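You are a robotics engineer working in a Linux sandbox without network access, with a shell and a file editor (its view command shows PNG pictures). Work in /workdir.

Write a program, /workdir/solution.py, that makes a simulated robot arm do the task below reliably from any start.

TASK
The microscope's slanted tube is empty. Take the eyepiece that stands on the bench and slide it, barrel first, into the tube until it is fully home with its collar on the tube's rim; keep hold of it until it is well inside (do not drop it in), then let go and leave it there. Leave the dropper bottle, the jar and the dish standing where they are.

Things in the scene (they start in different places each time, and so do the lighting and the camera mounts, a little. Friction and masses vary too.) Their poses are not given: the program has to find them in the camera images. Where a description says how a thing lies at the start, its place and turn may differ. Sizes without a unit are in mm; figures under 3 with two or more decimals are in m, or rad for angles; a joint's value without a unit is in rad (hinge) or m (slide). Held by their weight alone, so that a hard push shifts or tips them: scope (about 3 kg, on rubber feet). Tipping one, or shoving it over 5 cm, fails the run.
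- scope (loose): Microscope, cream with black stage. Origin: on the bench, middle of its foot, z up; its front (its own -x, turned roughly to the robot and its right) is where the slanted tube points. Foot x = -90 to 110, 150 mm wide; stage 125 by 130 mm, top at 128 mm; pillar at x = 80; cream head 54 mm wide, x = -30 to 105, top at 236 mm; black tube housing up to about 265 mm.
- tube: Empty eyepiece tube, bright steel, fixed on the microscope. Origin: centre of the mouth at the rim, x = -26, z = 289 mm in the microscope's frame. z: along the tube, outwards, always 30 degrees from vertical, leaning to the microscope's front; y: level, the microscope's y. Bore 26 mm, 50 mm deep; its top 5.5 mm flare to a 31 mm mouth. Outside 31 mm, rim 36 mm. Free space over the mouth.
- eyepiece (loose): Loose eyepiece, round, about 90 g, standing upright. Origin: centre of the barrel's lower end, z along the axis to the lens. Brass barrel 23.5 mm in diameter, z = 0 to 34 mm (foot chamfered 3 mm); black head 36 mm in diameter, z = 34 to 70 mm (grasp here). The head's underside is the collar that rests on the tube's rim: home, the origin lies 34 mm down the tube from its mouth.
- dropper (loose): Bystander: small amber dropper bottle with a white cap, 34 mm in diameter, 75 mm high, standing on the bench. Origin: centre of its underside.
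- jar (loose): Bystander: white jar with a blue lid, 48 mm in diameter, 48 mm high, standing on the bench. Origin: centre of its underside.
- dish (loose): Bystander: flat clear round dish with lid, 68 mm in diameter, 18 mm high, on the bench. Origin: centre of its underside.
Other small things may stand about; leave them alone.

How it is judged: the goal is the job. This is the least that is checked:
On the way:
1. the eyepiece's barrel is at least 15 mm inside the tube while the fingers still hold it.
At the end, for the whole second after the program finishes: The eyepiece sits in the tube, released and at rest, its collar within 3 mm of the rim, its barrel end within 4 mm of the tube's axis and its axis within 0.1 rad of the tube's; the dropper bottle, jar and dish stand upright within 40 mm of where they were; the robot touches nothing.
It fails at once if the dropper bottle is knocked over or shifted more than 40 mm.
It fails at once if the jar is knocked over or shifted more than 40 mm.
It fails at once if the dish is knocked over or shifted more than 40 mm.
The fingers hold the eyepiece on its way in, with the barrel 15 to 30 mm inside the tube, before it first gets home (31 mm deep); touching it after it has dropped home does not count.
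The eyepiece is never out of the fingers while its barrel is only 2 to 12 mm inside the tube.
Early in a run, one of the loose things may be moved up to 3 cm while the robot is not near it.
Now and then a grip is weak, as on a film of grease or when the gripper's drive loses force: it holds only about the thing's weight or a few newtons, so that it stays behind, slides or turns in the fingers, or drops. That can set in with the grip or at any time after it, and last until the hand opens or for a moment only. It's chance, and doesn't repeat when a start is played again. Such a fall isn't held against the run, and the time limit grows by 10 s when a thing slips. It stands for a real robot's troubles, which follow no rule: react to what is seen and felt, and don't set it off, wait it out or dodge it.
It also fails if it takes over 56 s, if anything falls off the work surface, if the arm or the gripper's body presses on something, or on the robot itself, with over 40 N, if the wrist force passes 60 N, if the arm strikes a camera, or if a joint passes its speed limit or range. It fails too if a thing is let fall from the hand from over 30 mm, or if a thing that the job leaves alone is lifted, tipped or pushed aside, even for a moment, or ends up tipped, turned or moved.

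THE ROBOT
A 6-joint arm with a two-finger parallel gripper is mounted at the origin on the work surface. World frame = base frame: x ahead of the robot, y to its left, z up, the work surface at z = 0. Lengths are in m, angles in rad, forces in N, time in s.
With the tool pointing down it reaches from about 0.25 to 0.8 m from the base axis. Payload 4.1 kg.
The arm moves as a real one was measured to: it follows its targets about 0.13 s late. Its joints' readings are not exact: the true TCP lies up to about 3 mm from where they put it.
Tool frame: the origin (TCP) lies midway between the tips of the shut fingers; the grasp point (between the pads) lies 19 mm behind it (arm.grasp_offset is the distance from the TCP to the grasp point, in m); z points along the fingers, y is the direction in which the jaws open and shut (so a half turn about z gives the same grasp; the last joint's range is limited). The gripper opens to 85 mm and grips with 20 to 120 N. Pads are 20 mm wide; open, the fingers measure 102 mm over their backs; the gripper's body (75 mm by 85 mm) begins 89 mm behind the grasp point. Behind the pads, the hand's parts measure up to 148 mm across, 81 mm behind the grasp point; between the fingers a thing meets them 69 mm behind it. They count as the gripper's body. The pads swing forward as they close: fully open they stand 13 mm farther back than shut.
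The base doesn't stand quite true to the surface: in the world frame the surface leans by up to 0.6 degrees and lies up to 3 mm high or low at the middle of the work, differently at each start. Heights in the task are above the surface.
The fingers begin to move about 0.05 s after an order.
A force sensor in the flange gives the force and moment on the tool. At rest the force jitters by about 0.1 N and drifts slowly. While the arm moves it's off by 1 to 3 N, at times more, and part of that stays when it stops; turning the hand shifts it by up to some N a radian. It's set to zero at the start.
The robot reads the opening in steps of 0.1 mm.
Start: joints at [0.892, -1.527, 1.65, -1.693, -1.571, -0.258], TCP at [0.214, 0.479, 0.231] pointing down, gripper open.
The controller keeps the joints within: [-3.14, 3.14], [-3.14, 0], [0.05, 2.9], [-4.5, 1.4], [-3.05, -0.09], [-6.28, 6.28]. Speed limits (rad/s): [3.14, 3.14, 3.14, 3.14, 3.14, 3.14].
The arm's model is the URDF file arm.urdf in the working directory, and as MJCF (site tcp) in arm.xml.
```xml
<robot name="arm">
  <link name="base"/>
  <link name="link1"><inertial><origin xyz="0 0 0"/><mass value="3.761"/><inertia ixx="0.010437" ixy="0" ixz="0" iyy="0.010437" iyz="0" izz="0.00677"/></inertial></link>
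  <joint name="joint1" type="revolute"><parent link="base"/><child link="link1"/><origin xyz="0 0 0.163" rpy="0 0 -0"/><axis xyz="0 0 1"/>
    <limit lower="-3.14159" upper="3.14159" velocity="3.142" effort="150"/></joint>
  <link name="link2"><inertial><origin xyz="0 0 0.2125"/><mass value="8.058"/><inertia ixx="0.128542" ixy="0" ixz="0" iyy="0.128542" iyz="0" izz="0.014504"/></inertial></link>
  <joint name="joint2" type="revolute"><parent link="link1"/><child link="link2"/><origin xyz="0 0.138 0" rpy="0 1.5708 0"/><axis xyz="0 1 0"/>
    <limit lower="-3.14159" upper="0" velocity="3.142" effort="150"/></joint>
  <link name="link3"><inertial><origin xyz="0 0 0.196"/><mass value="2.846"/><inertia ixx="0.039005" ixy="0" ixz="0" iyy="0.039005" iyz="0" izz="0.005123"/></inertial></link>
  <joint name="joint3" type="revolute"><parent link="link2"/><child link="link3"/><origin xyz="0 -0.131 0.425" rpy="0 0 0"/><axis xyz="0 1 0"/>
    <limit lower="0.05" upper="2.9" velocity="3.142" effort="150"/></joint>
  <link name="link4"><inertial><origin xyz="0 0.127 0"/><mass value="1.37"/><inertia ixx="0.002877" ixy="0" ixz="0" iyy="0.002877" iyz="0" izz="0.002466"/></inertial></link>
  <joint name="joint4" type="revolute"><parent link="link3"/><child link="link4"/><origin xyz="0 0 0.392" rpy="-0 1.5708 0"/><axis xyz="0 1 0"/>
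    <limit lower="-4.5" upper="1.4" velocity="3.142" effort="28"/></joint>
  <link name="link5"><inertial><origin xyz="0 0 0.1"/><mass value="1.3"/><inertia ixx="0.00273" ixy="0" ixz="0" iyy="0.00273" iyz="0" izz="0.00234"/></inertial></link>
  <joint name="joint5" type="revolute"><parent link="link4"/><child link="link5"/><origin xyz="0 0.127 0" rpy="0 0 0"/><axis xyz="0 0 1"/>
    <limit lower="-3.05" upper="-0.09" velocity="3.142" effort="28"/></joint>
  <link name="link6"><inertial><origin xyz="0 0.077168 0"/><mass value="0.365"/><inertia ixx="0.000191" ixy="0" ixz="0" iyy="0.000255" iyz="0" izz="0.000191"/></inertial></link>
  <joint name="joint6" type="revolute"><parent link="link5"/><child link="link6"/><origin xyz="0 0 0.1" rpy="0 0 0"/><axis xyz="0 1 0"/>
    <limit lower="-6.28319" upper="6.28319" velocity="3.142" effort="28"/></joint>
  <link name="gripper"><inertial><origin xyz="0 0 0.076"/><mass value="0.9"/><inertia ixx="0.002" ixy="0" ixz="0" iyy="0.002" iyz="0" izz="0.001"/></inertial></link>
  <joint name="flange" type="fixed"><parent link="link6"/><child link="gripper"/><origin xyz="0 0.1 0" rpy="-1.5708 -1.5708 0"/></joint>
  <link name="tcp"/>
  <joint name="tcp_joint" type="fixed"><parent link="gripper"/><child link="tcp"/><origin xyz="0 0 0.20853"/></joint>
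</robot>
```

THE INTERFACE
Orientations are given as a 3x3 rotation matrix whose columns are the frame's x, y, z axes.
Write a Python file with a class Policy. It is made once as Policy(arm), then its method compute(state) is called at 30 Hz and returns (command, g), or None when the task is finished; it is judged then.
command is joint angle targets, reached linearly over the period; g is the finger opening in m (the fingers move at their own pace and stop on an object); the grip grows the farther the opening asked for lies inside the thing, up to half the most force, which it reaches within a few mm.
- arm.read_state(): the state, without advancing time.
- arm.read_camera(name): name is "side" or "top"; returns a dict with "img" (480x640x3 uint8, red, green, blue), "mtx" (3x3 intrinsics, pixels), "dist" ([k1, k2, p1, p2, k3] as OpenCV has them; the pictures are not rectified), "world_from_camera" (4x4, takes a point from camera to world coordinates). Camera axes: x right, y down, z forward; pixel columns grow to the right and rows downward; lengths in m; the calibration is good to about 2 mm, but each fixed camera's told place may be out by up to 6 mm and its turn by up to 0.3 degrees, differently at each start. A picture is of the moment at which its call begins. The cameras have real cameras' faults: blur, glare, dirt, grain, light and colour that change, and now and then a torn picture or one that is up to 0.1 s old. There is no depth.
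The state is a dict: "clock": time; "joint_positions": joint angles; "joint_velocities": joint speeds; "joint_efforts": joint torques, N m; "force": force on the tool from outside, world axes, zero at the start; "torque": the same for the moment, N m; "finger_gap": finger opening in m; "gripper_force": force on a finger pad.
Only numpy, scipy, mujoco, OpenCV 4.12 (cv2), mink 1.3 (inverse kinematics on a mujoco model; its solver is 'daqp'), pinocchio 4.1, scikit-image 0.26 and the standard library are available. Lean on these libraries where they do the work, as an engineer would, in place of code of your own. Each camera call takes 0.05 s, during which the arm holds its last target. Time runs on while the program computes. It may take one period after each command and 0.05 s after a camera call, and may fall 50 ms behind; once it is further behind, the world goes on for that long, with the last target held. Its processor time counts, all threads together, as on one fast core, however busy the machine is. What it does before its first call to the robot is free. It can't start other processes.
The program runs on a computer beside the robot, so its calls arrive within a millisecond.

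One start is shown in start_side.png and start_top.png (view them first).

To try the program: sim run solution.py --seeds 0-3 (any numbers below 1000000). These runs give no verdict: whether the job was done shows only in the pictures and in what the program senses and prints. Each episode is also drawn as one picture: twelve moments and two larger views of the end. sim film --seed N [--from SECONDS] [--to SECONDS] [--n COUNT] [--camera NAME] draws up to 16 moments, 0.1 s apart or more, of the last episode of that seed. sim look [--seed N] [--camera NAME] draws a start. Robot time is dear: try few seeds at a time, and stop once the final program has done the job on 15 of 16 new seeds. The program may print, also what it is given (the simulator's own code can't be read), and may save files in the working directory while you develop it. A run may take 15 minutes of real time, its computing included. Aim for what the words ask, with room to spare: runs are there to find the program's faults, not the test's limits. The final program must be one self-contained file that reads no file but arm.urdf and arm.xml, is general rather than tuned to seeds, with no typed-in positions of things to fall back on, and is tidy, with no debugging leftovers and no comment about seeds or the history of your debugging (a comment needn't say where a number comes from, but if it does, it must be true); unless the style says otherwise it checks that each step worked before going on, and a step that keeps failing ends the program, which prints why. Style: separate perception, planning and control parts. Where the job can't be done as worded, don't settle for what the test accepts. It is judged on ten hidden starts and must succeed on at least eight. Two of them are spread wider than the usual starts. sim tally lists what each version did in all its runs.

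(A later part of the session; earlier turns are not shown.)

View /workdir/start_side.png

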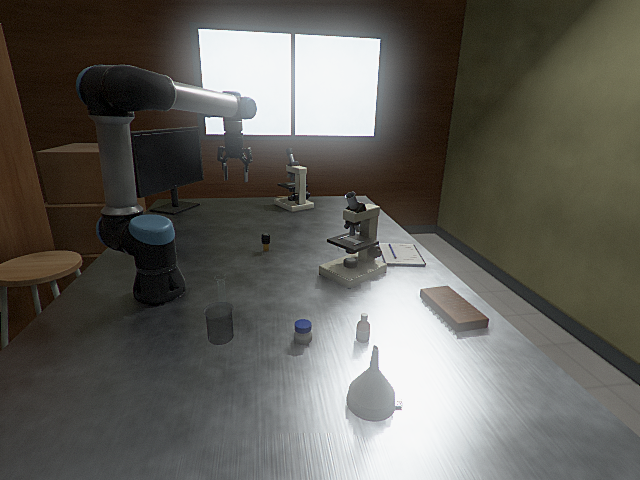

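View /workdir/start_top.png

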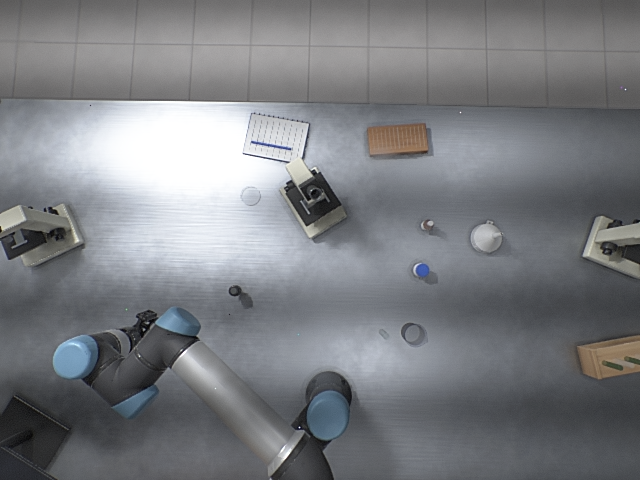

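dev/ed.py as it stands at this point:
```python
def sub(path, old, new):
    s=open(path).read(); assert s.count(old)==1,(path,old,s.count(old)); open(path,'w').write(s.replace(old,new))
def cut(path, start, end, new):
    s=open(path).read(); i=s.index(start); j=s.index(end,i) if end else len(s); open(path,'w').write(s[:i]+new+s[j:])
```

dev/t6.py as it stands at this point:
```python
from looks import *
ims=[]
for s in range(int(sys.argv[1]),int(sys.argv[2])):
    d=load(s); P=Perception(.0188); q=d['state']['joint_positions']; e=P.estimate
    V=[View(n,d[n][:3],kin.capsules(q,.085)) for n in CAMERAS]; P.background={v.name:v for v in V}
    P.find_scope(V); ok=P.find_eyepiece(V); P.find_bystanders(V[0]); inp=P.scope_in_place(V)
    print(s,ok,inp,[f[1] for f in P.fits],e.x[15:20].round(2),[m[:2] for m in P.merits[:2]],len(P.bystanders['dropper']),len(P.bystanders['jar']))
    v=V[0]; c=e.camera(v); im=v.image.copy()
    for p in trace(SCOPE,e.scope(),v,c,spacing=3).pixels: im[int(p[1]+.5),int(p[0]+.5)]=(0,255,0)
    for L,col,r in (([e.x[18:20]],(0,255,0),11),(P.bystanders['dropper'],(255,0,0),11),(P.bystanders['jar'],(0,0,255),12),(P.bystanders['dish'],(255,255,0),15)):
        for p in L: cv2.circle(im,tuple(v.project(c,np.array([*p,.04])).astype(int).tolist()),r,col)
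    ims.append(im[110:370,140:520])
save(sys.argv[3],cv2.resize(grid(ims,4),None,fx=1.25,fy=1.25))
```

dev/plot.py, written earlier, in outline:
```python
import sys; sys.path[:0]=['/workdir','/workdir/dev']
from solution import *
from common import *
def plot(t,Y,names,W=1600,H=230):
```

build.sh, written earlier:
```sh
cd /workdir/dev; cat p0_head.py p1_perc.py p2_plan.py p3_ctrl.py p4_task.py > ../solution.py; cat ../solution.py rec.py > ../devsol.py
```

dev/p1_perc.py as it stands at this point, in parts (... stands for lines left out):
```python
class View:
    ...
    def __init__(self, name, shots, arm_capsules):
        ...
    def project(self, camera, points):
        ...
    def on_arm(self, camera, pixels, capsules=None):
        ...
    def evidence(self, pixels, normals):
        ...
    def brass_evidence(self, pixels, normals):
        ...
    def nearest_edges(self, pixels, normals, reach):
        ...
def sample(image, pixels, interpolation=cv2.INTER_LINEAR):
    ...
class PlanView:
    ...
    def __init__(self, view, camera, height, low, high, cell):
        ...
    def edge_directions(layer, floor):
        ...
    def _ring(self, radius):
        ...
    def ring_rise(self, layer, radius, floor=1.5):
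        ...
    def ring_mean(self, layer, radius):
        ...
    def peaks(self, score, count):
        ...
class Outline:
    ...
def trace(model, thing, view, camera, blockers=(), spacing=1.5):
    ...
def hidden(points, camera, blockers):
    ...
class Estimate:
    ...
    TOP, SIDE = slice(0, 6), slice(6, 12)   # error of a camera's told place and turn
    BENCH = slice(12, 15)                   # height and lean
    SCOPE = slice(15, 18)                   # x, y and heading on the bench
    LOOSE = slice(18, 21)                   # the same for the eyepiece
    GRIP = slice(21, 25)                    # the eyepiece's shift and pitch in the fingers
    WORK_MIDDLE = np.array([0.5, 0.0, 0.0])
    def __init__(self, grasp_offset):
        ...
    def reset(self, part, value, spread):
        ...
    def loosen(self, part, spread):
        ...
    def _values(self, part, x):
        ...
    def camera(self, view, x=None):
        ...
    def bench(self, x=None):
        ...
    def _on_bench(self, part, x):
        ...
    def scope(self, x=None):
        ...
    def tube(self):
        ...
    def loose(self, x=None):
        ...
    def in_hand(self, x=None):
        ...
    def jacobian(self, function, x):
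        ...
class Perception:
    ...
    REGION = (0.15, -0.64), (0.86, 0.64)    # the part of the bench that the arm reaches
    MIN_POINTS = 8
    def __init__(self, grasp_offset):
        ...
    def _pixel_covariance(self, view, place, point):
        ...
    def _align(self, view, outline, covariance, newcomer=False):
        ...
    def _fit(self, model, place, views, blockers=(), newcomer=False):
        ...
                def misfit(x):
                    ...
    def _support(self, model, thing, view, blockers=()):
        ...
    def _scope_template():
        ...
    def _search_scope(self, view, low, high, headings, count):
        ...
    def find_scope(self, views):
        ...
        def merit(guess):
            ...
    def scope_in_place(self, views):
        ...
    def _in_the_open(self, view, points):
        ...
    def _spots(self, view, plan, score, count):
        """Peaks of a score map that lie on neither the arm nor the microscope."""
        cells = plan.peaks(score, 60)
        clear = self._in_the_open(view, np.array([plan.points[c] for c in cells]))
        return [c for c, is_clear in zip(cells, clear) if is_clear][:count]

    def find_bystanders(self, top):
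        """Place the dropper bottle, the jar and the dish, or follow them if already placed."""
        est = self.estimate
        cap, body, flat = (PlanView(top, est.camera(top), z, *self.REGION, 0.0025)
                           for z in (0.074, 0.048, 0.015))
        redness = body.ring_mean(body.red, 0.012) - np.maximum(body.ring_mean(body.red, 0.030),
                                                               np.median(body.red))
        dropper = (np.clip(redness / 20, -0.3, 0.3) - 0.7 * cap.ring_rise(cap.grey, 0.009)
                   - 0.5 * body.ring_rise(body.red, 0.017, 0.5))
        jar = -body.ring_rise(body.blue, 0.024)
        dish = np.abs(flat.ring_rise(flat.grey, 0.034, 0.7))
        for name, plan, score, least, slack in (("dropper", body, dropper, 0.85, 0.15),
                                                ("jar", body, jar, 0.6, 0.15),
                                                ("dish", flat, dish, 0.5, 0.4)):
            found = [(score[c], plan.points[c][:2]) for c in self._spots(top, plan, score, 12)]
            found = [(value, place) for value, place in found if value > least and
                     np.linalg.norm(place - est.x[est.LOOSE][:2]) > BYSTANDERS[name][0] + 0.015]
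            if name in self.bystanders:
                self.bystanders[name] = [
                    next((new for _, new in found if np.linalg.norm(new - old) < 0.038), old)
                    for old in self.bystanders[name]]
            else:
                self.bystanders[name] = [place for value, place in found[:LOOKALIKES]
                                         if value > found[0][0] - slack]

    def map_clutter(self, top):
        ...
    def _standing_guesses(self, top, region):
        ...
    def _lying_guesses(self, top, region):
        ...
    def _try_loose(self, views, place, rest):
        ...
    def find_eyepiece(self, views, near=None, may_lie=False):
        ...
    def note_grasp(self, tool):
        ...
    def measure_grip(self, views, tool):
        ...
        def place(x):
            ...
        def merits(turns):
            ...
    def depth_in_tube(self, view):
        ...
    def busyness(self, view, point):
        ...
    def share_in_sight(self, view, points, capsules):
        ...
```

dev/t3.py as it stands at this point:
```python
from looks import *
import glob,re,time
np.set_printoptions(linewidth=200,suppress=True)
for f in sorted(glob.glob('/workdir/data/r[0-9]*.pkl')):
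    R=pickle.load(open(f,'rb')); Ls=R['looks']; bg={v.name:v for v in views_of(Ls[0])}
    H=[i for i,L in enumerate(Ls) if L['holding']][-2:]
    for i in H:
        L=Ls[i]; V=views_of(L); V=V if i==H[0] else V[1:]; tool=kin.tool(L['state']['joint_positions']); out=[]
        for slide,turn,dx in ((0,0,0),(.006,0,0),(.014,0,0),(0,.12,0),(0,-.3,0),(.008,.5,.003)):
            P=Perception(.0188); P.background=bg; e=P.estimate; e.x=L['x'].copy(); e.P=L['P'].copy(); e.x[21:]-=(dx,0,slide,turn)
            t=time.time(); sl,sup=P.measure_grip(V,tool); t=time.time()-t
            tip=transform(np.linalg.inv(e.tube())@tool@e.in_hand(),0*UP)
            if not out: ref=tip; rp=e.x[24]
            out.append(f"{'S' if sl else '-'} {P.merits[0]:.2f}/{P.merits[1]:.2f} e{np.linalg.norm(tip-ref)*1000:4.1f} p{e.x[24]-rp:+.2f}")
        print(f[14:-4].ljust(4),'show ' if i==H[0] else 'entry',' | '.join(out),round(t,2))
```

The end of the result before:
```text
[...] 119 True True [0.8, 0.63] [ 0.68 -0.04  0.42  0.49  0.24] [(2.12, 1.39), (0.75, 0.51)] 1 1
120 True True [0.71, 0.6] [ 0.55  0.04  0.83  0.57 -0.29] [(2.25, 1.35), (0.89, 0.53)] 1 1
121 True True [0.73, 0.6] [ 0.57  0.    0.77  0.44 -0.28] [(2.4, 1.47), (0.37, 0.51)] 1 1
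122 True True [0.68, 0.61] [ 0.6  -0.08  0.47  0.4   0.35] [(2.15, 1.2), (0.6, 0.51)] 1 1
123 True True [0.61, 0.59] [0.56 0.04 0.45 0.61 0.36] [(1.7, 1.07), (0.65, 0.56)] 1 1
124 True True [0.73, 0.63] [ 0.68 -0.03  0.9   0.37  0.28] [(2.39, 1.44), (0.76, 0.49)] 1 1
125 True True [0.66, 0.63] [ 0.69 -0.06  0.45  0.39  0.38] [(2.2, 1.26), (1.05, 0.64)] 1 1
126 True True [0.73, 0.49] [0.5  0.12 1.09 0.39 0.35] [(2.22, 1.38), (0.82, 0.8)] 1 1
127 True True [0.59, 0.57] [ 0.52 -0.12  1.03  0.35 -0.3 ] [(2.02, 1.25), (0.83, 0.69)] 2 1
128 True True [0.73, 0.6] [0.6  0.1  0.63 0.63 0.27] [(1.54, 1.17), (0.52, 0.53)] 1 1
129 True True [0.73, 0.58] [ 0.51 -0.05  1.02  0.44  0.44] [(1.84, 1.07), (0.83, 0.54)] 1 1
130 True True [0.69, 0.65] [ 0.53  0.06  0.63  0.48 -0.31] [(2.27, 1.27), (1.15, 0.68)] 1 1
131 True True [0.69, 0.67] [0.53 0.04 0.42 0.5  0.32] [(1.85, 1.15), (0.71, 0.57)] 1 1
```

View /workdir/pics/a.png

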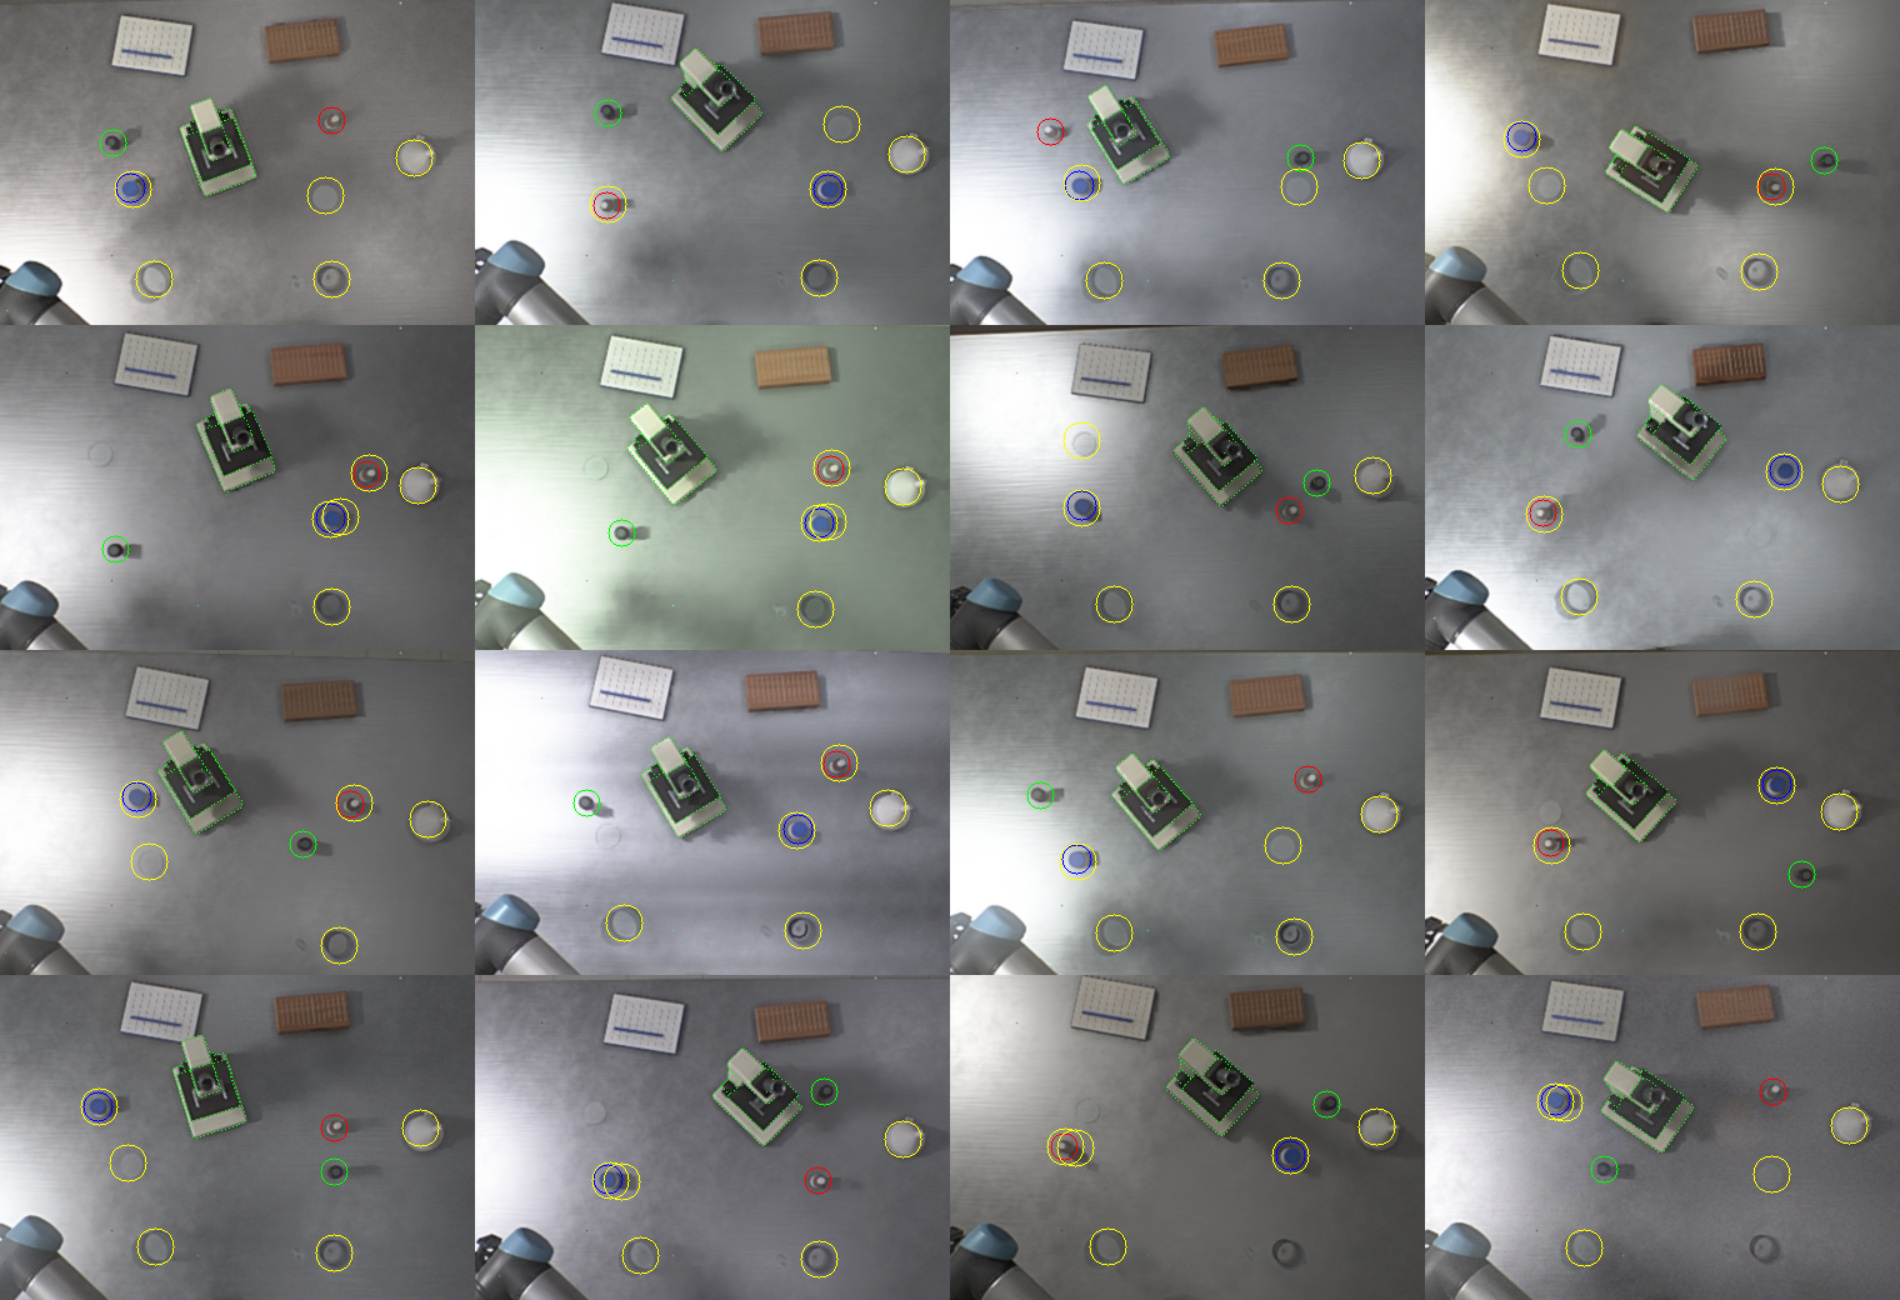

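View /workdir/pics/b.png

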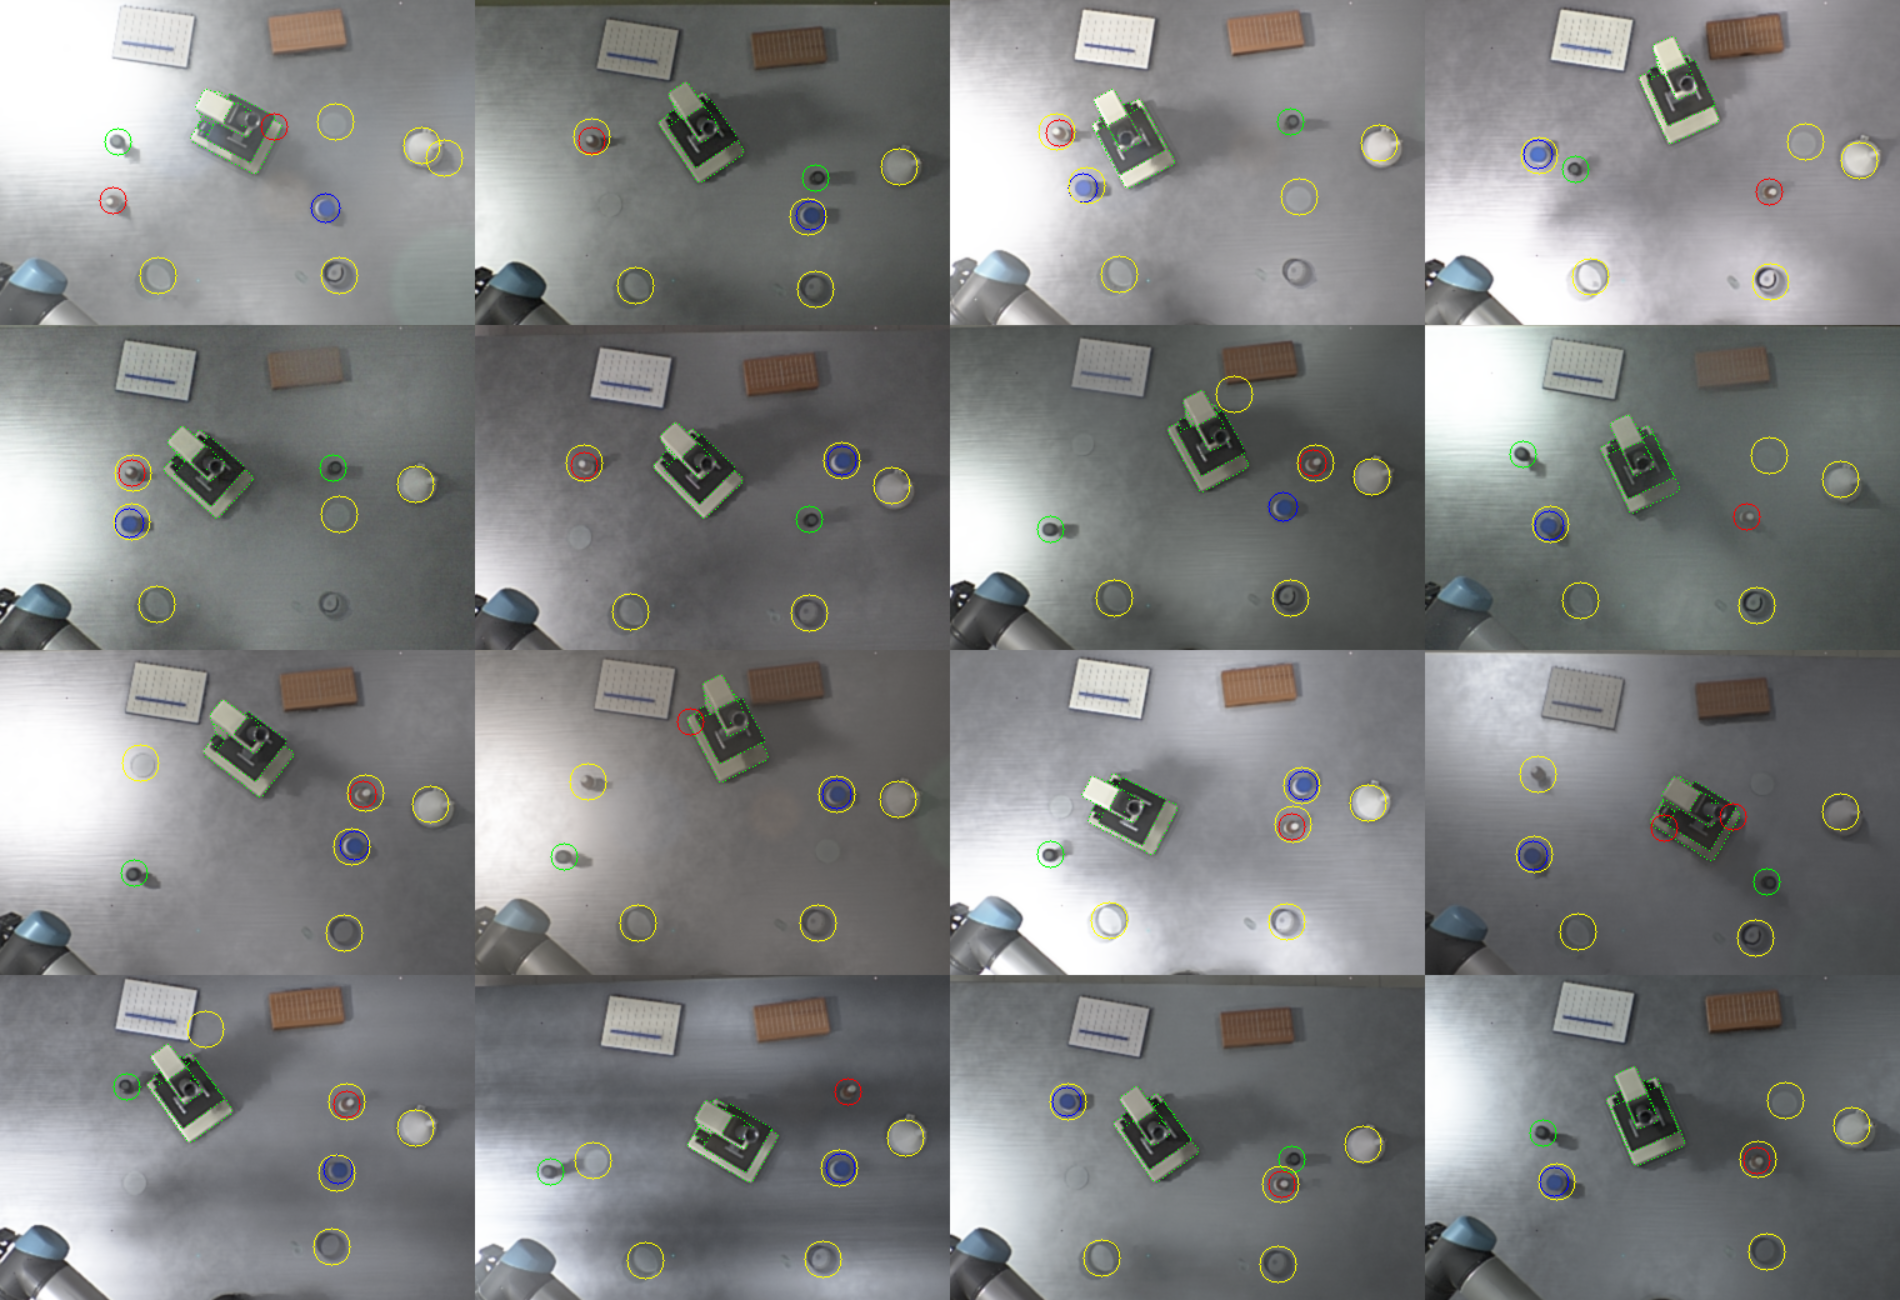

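```bash
cd /workdir/dev; python - <<'E'
from ed import *
p='p1_perc.py'
sub(p,'''        cells = plan.peaks(score, 60)
        clear = self._in_the_open(view, np.array([plan.points[c] for c in cells]))
''','''        cells = plan.peaks(score, 60)
        points = np.array([plan.points[c] for c in cells])
        x, y, _ = transform(np.linalg.inv(self.estimate.scope()), points).T
        clear = self._in_the_open(view, points) & ((np.abs(x - 0.01) > 0.108) | (np.abs(y) > 0.083))
''')
sub(p,'''        dish = np.abs(flat.ring_rise(flat.grey, 0.034, 0.7))
''','''        inner, edge, outer = (flat.ring_rise(flat.grey, radius, 0.7) for radius in (0.030, 0.034, 0.038))
        dish = np.maximum(np.abs(edge), 0.8 * (outer - inner))      # a pale disc or a dark line
''')
sub(p,'dropper, 0.85, 0.15','dropper, 0.7, 0.15')
sub(p,'''            found = [(value, place) for value, place in found if value > least and
                     np.linalg.norm(place - est.x[est.LOOSE][:2]) > BYSTANDERS[name][0] + 0.015]
''','''            found = [(value, place) for value, place in found if value > least and
                     np.linalg.norm(place - taken, axis=1).min() > BYSTANDERS[name][0] + 0.015]
''')
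sub(p,'''        for name, plan, score, least''','''        taken = [est.x[est.LOOSE][:2]]
        for name, plan, score, least''')
sub(p,'''                                         if value > found[0][0] - slack]
''','''                                         if value > found[0][0] - slack]
            taken += self.bystanders[name][:1]
''')
E
sh build.sh; cd ..; python dev/t6.py 100 116 a > dev/o1.txt & python dev/t6.py 116 132 b > dev/o2.txt; wait; cut -d']' -f4- dev/o[12].txt | tr '\n' ' '
python - <<'E'
import cv2
cv2.imwrite('pics/a.png',cv2.resize(cv2.vconcat([cv2.imread('pics/a.png'),cv2.imread('pics/b.png')]),None,fx=.75,fy=.75,interpolation=cv2.INTER_AREA))
E
cat > dev/t7.py <<'E'
from plot import *
import glob
for f in sorted(glob.glob('/workdir/data/r[0-9]*.pkl')):
    s=f[15:-4]; R,L,g,e,T,C=series(s); F=g('force'); hp=np.linalg.norm(F[8:]-F[:-8],axis=1); z=T[8:,2,3]; gf=g('gripper_force')[8:]
    tip=transform(np.linalg.inv(e.tube()),(T@e.in_hand())[:,:3,3])[8:]; on=(np.hypot(*tip[:,:2].T)<.012)&(gf>30); Ft=(F@e.tube()[:3,:3])[8:]; M=(g('torque')@e.tube()[:3,:3])[8:]
    ins=on&(tip[:,2]<.0065)&(tip[:,2]>-.026); i=np.flatnonzero(ins)[8]
    d=Ft[ins,2]-Ft[i-3:i+1,2].mean()
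    print(s,'travel',hp[(z>.11)&(np.hypot(*tip[:,:2].T)>.012)].max().round(1),'descent',hp[(z<.1)&(g('finger_gap')[8:]>.055)].max().round(1),'approach',hp[on&(tip[:,2]>.005)&(tip[:,2]<.027)].max().round(1),'axial',d.min().round(1),d.max().round(1),'absmax',np.linalg.norm(F,axis=1).max().round(1))
E
python dev/t7.py
```

View /workdir/pics/a.png

```text
 1 1  1 1  1 1  1 1  1 1  1 1  1 1  1 1  1 1  1 1  1 1  1 1  1 1  1 1  1 1  1 1  1 1  1 1  1 1  1 1  1 1  1 1  1 1  1 1  1 1  5 1  1 1  5 1  1 1  1 1  1 1  1 1 0 travel 7.4 descent 2.5 approach 2.2 axial -1.3 0.4 absmax 22.2
1 travel 3.8 descent 2.4 approach 2.6 axial -0.4 1.0 absmax 17.8
11 travel 5.6 descent 2.7 approach 2.4 axial -1.0 1.1 absmax 12.7
12 travel 4.8 descent 2.1 approach 6.0 axial -1.7 8.1 absmax 10.5
13 travel 5.4 descent 2.2 approach 1.7 axial -1.9 0.4 absmax 14.7
14 travel 5.5 descent 1.8 approach 1.8 axial -1.1 0.3 absmax 7.6
2 travel 3.9 descent 3.3 approach 1.5 axial -0.6 1.4 absmax 18.4
3 travel 3.9 descent 2.0 approach 1.5 axial -0.7 0.8 absmax 12.7
4 travel 4.7 descent 2.2 approach 2.6 axial -0.6 2.2 absmax 13.2
5 travel 5.7 descent 1.9 approach 2.5 axial -2.0 0.2 absmax 9.7
6 travel 5.7 descent 1.9 approach 1.3 axial -1.1 0.5 absmax 13.8
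7 travel 4.1 descent 2.4 approach 2.1 axial -0.5 1.2 absmax 12.7
8 travel 5.8 descent 2.9 approach 1.9 axial -0.9 2.3 absmax 14.4
9 travel 6.3 descent 2.8 approach 1.7 axial -1.0 0.8 absmax 11.2
```

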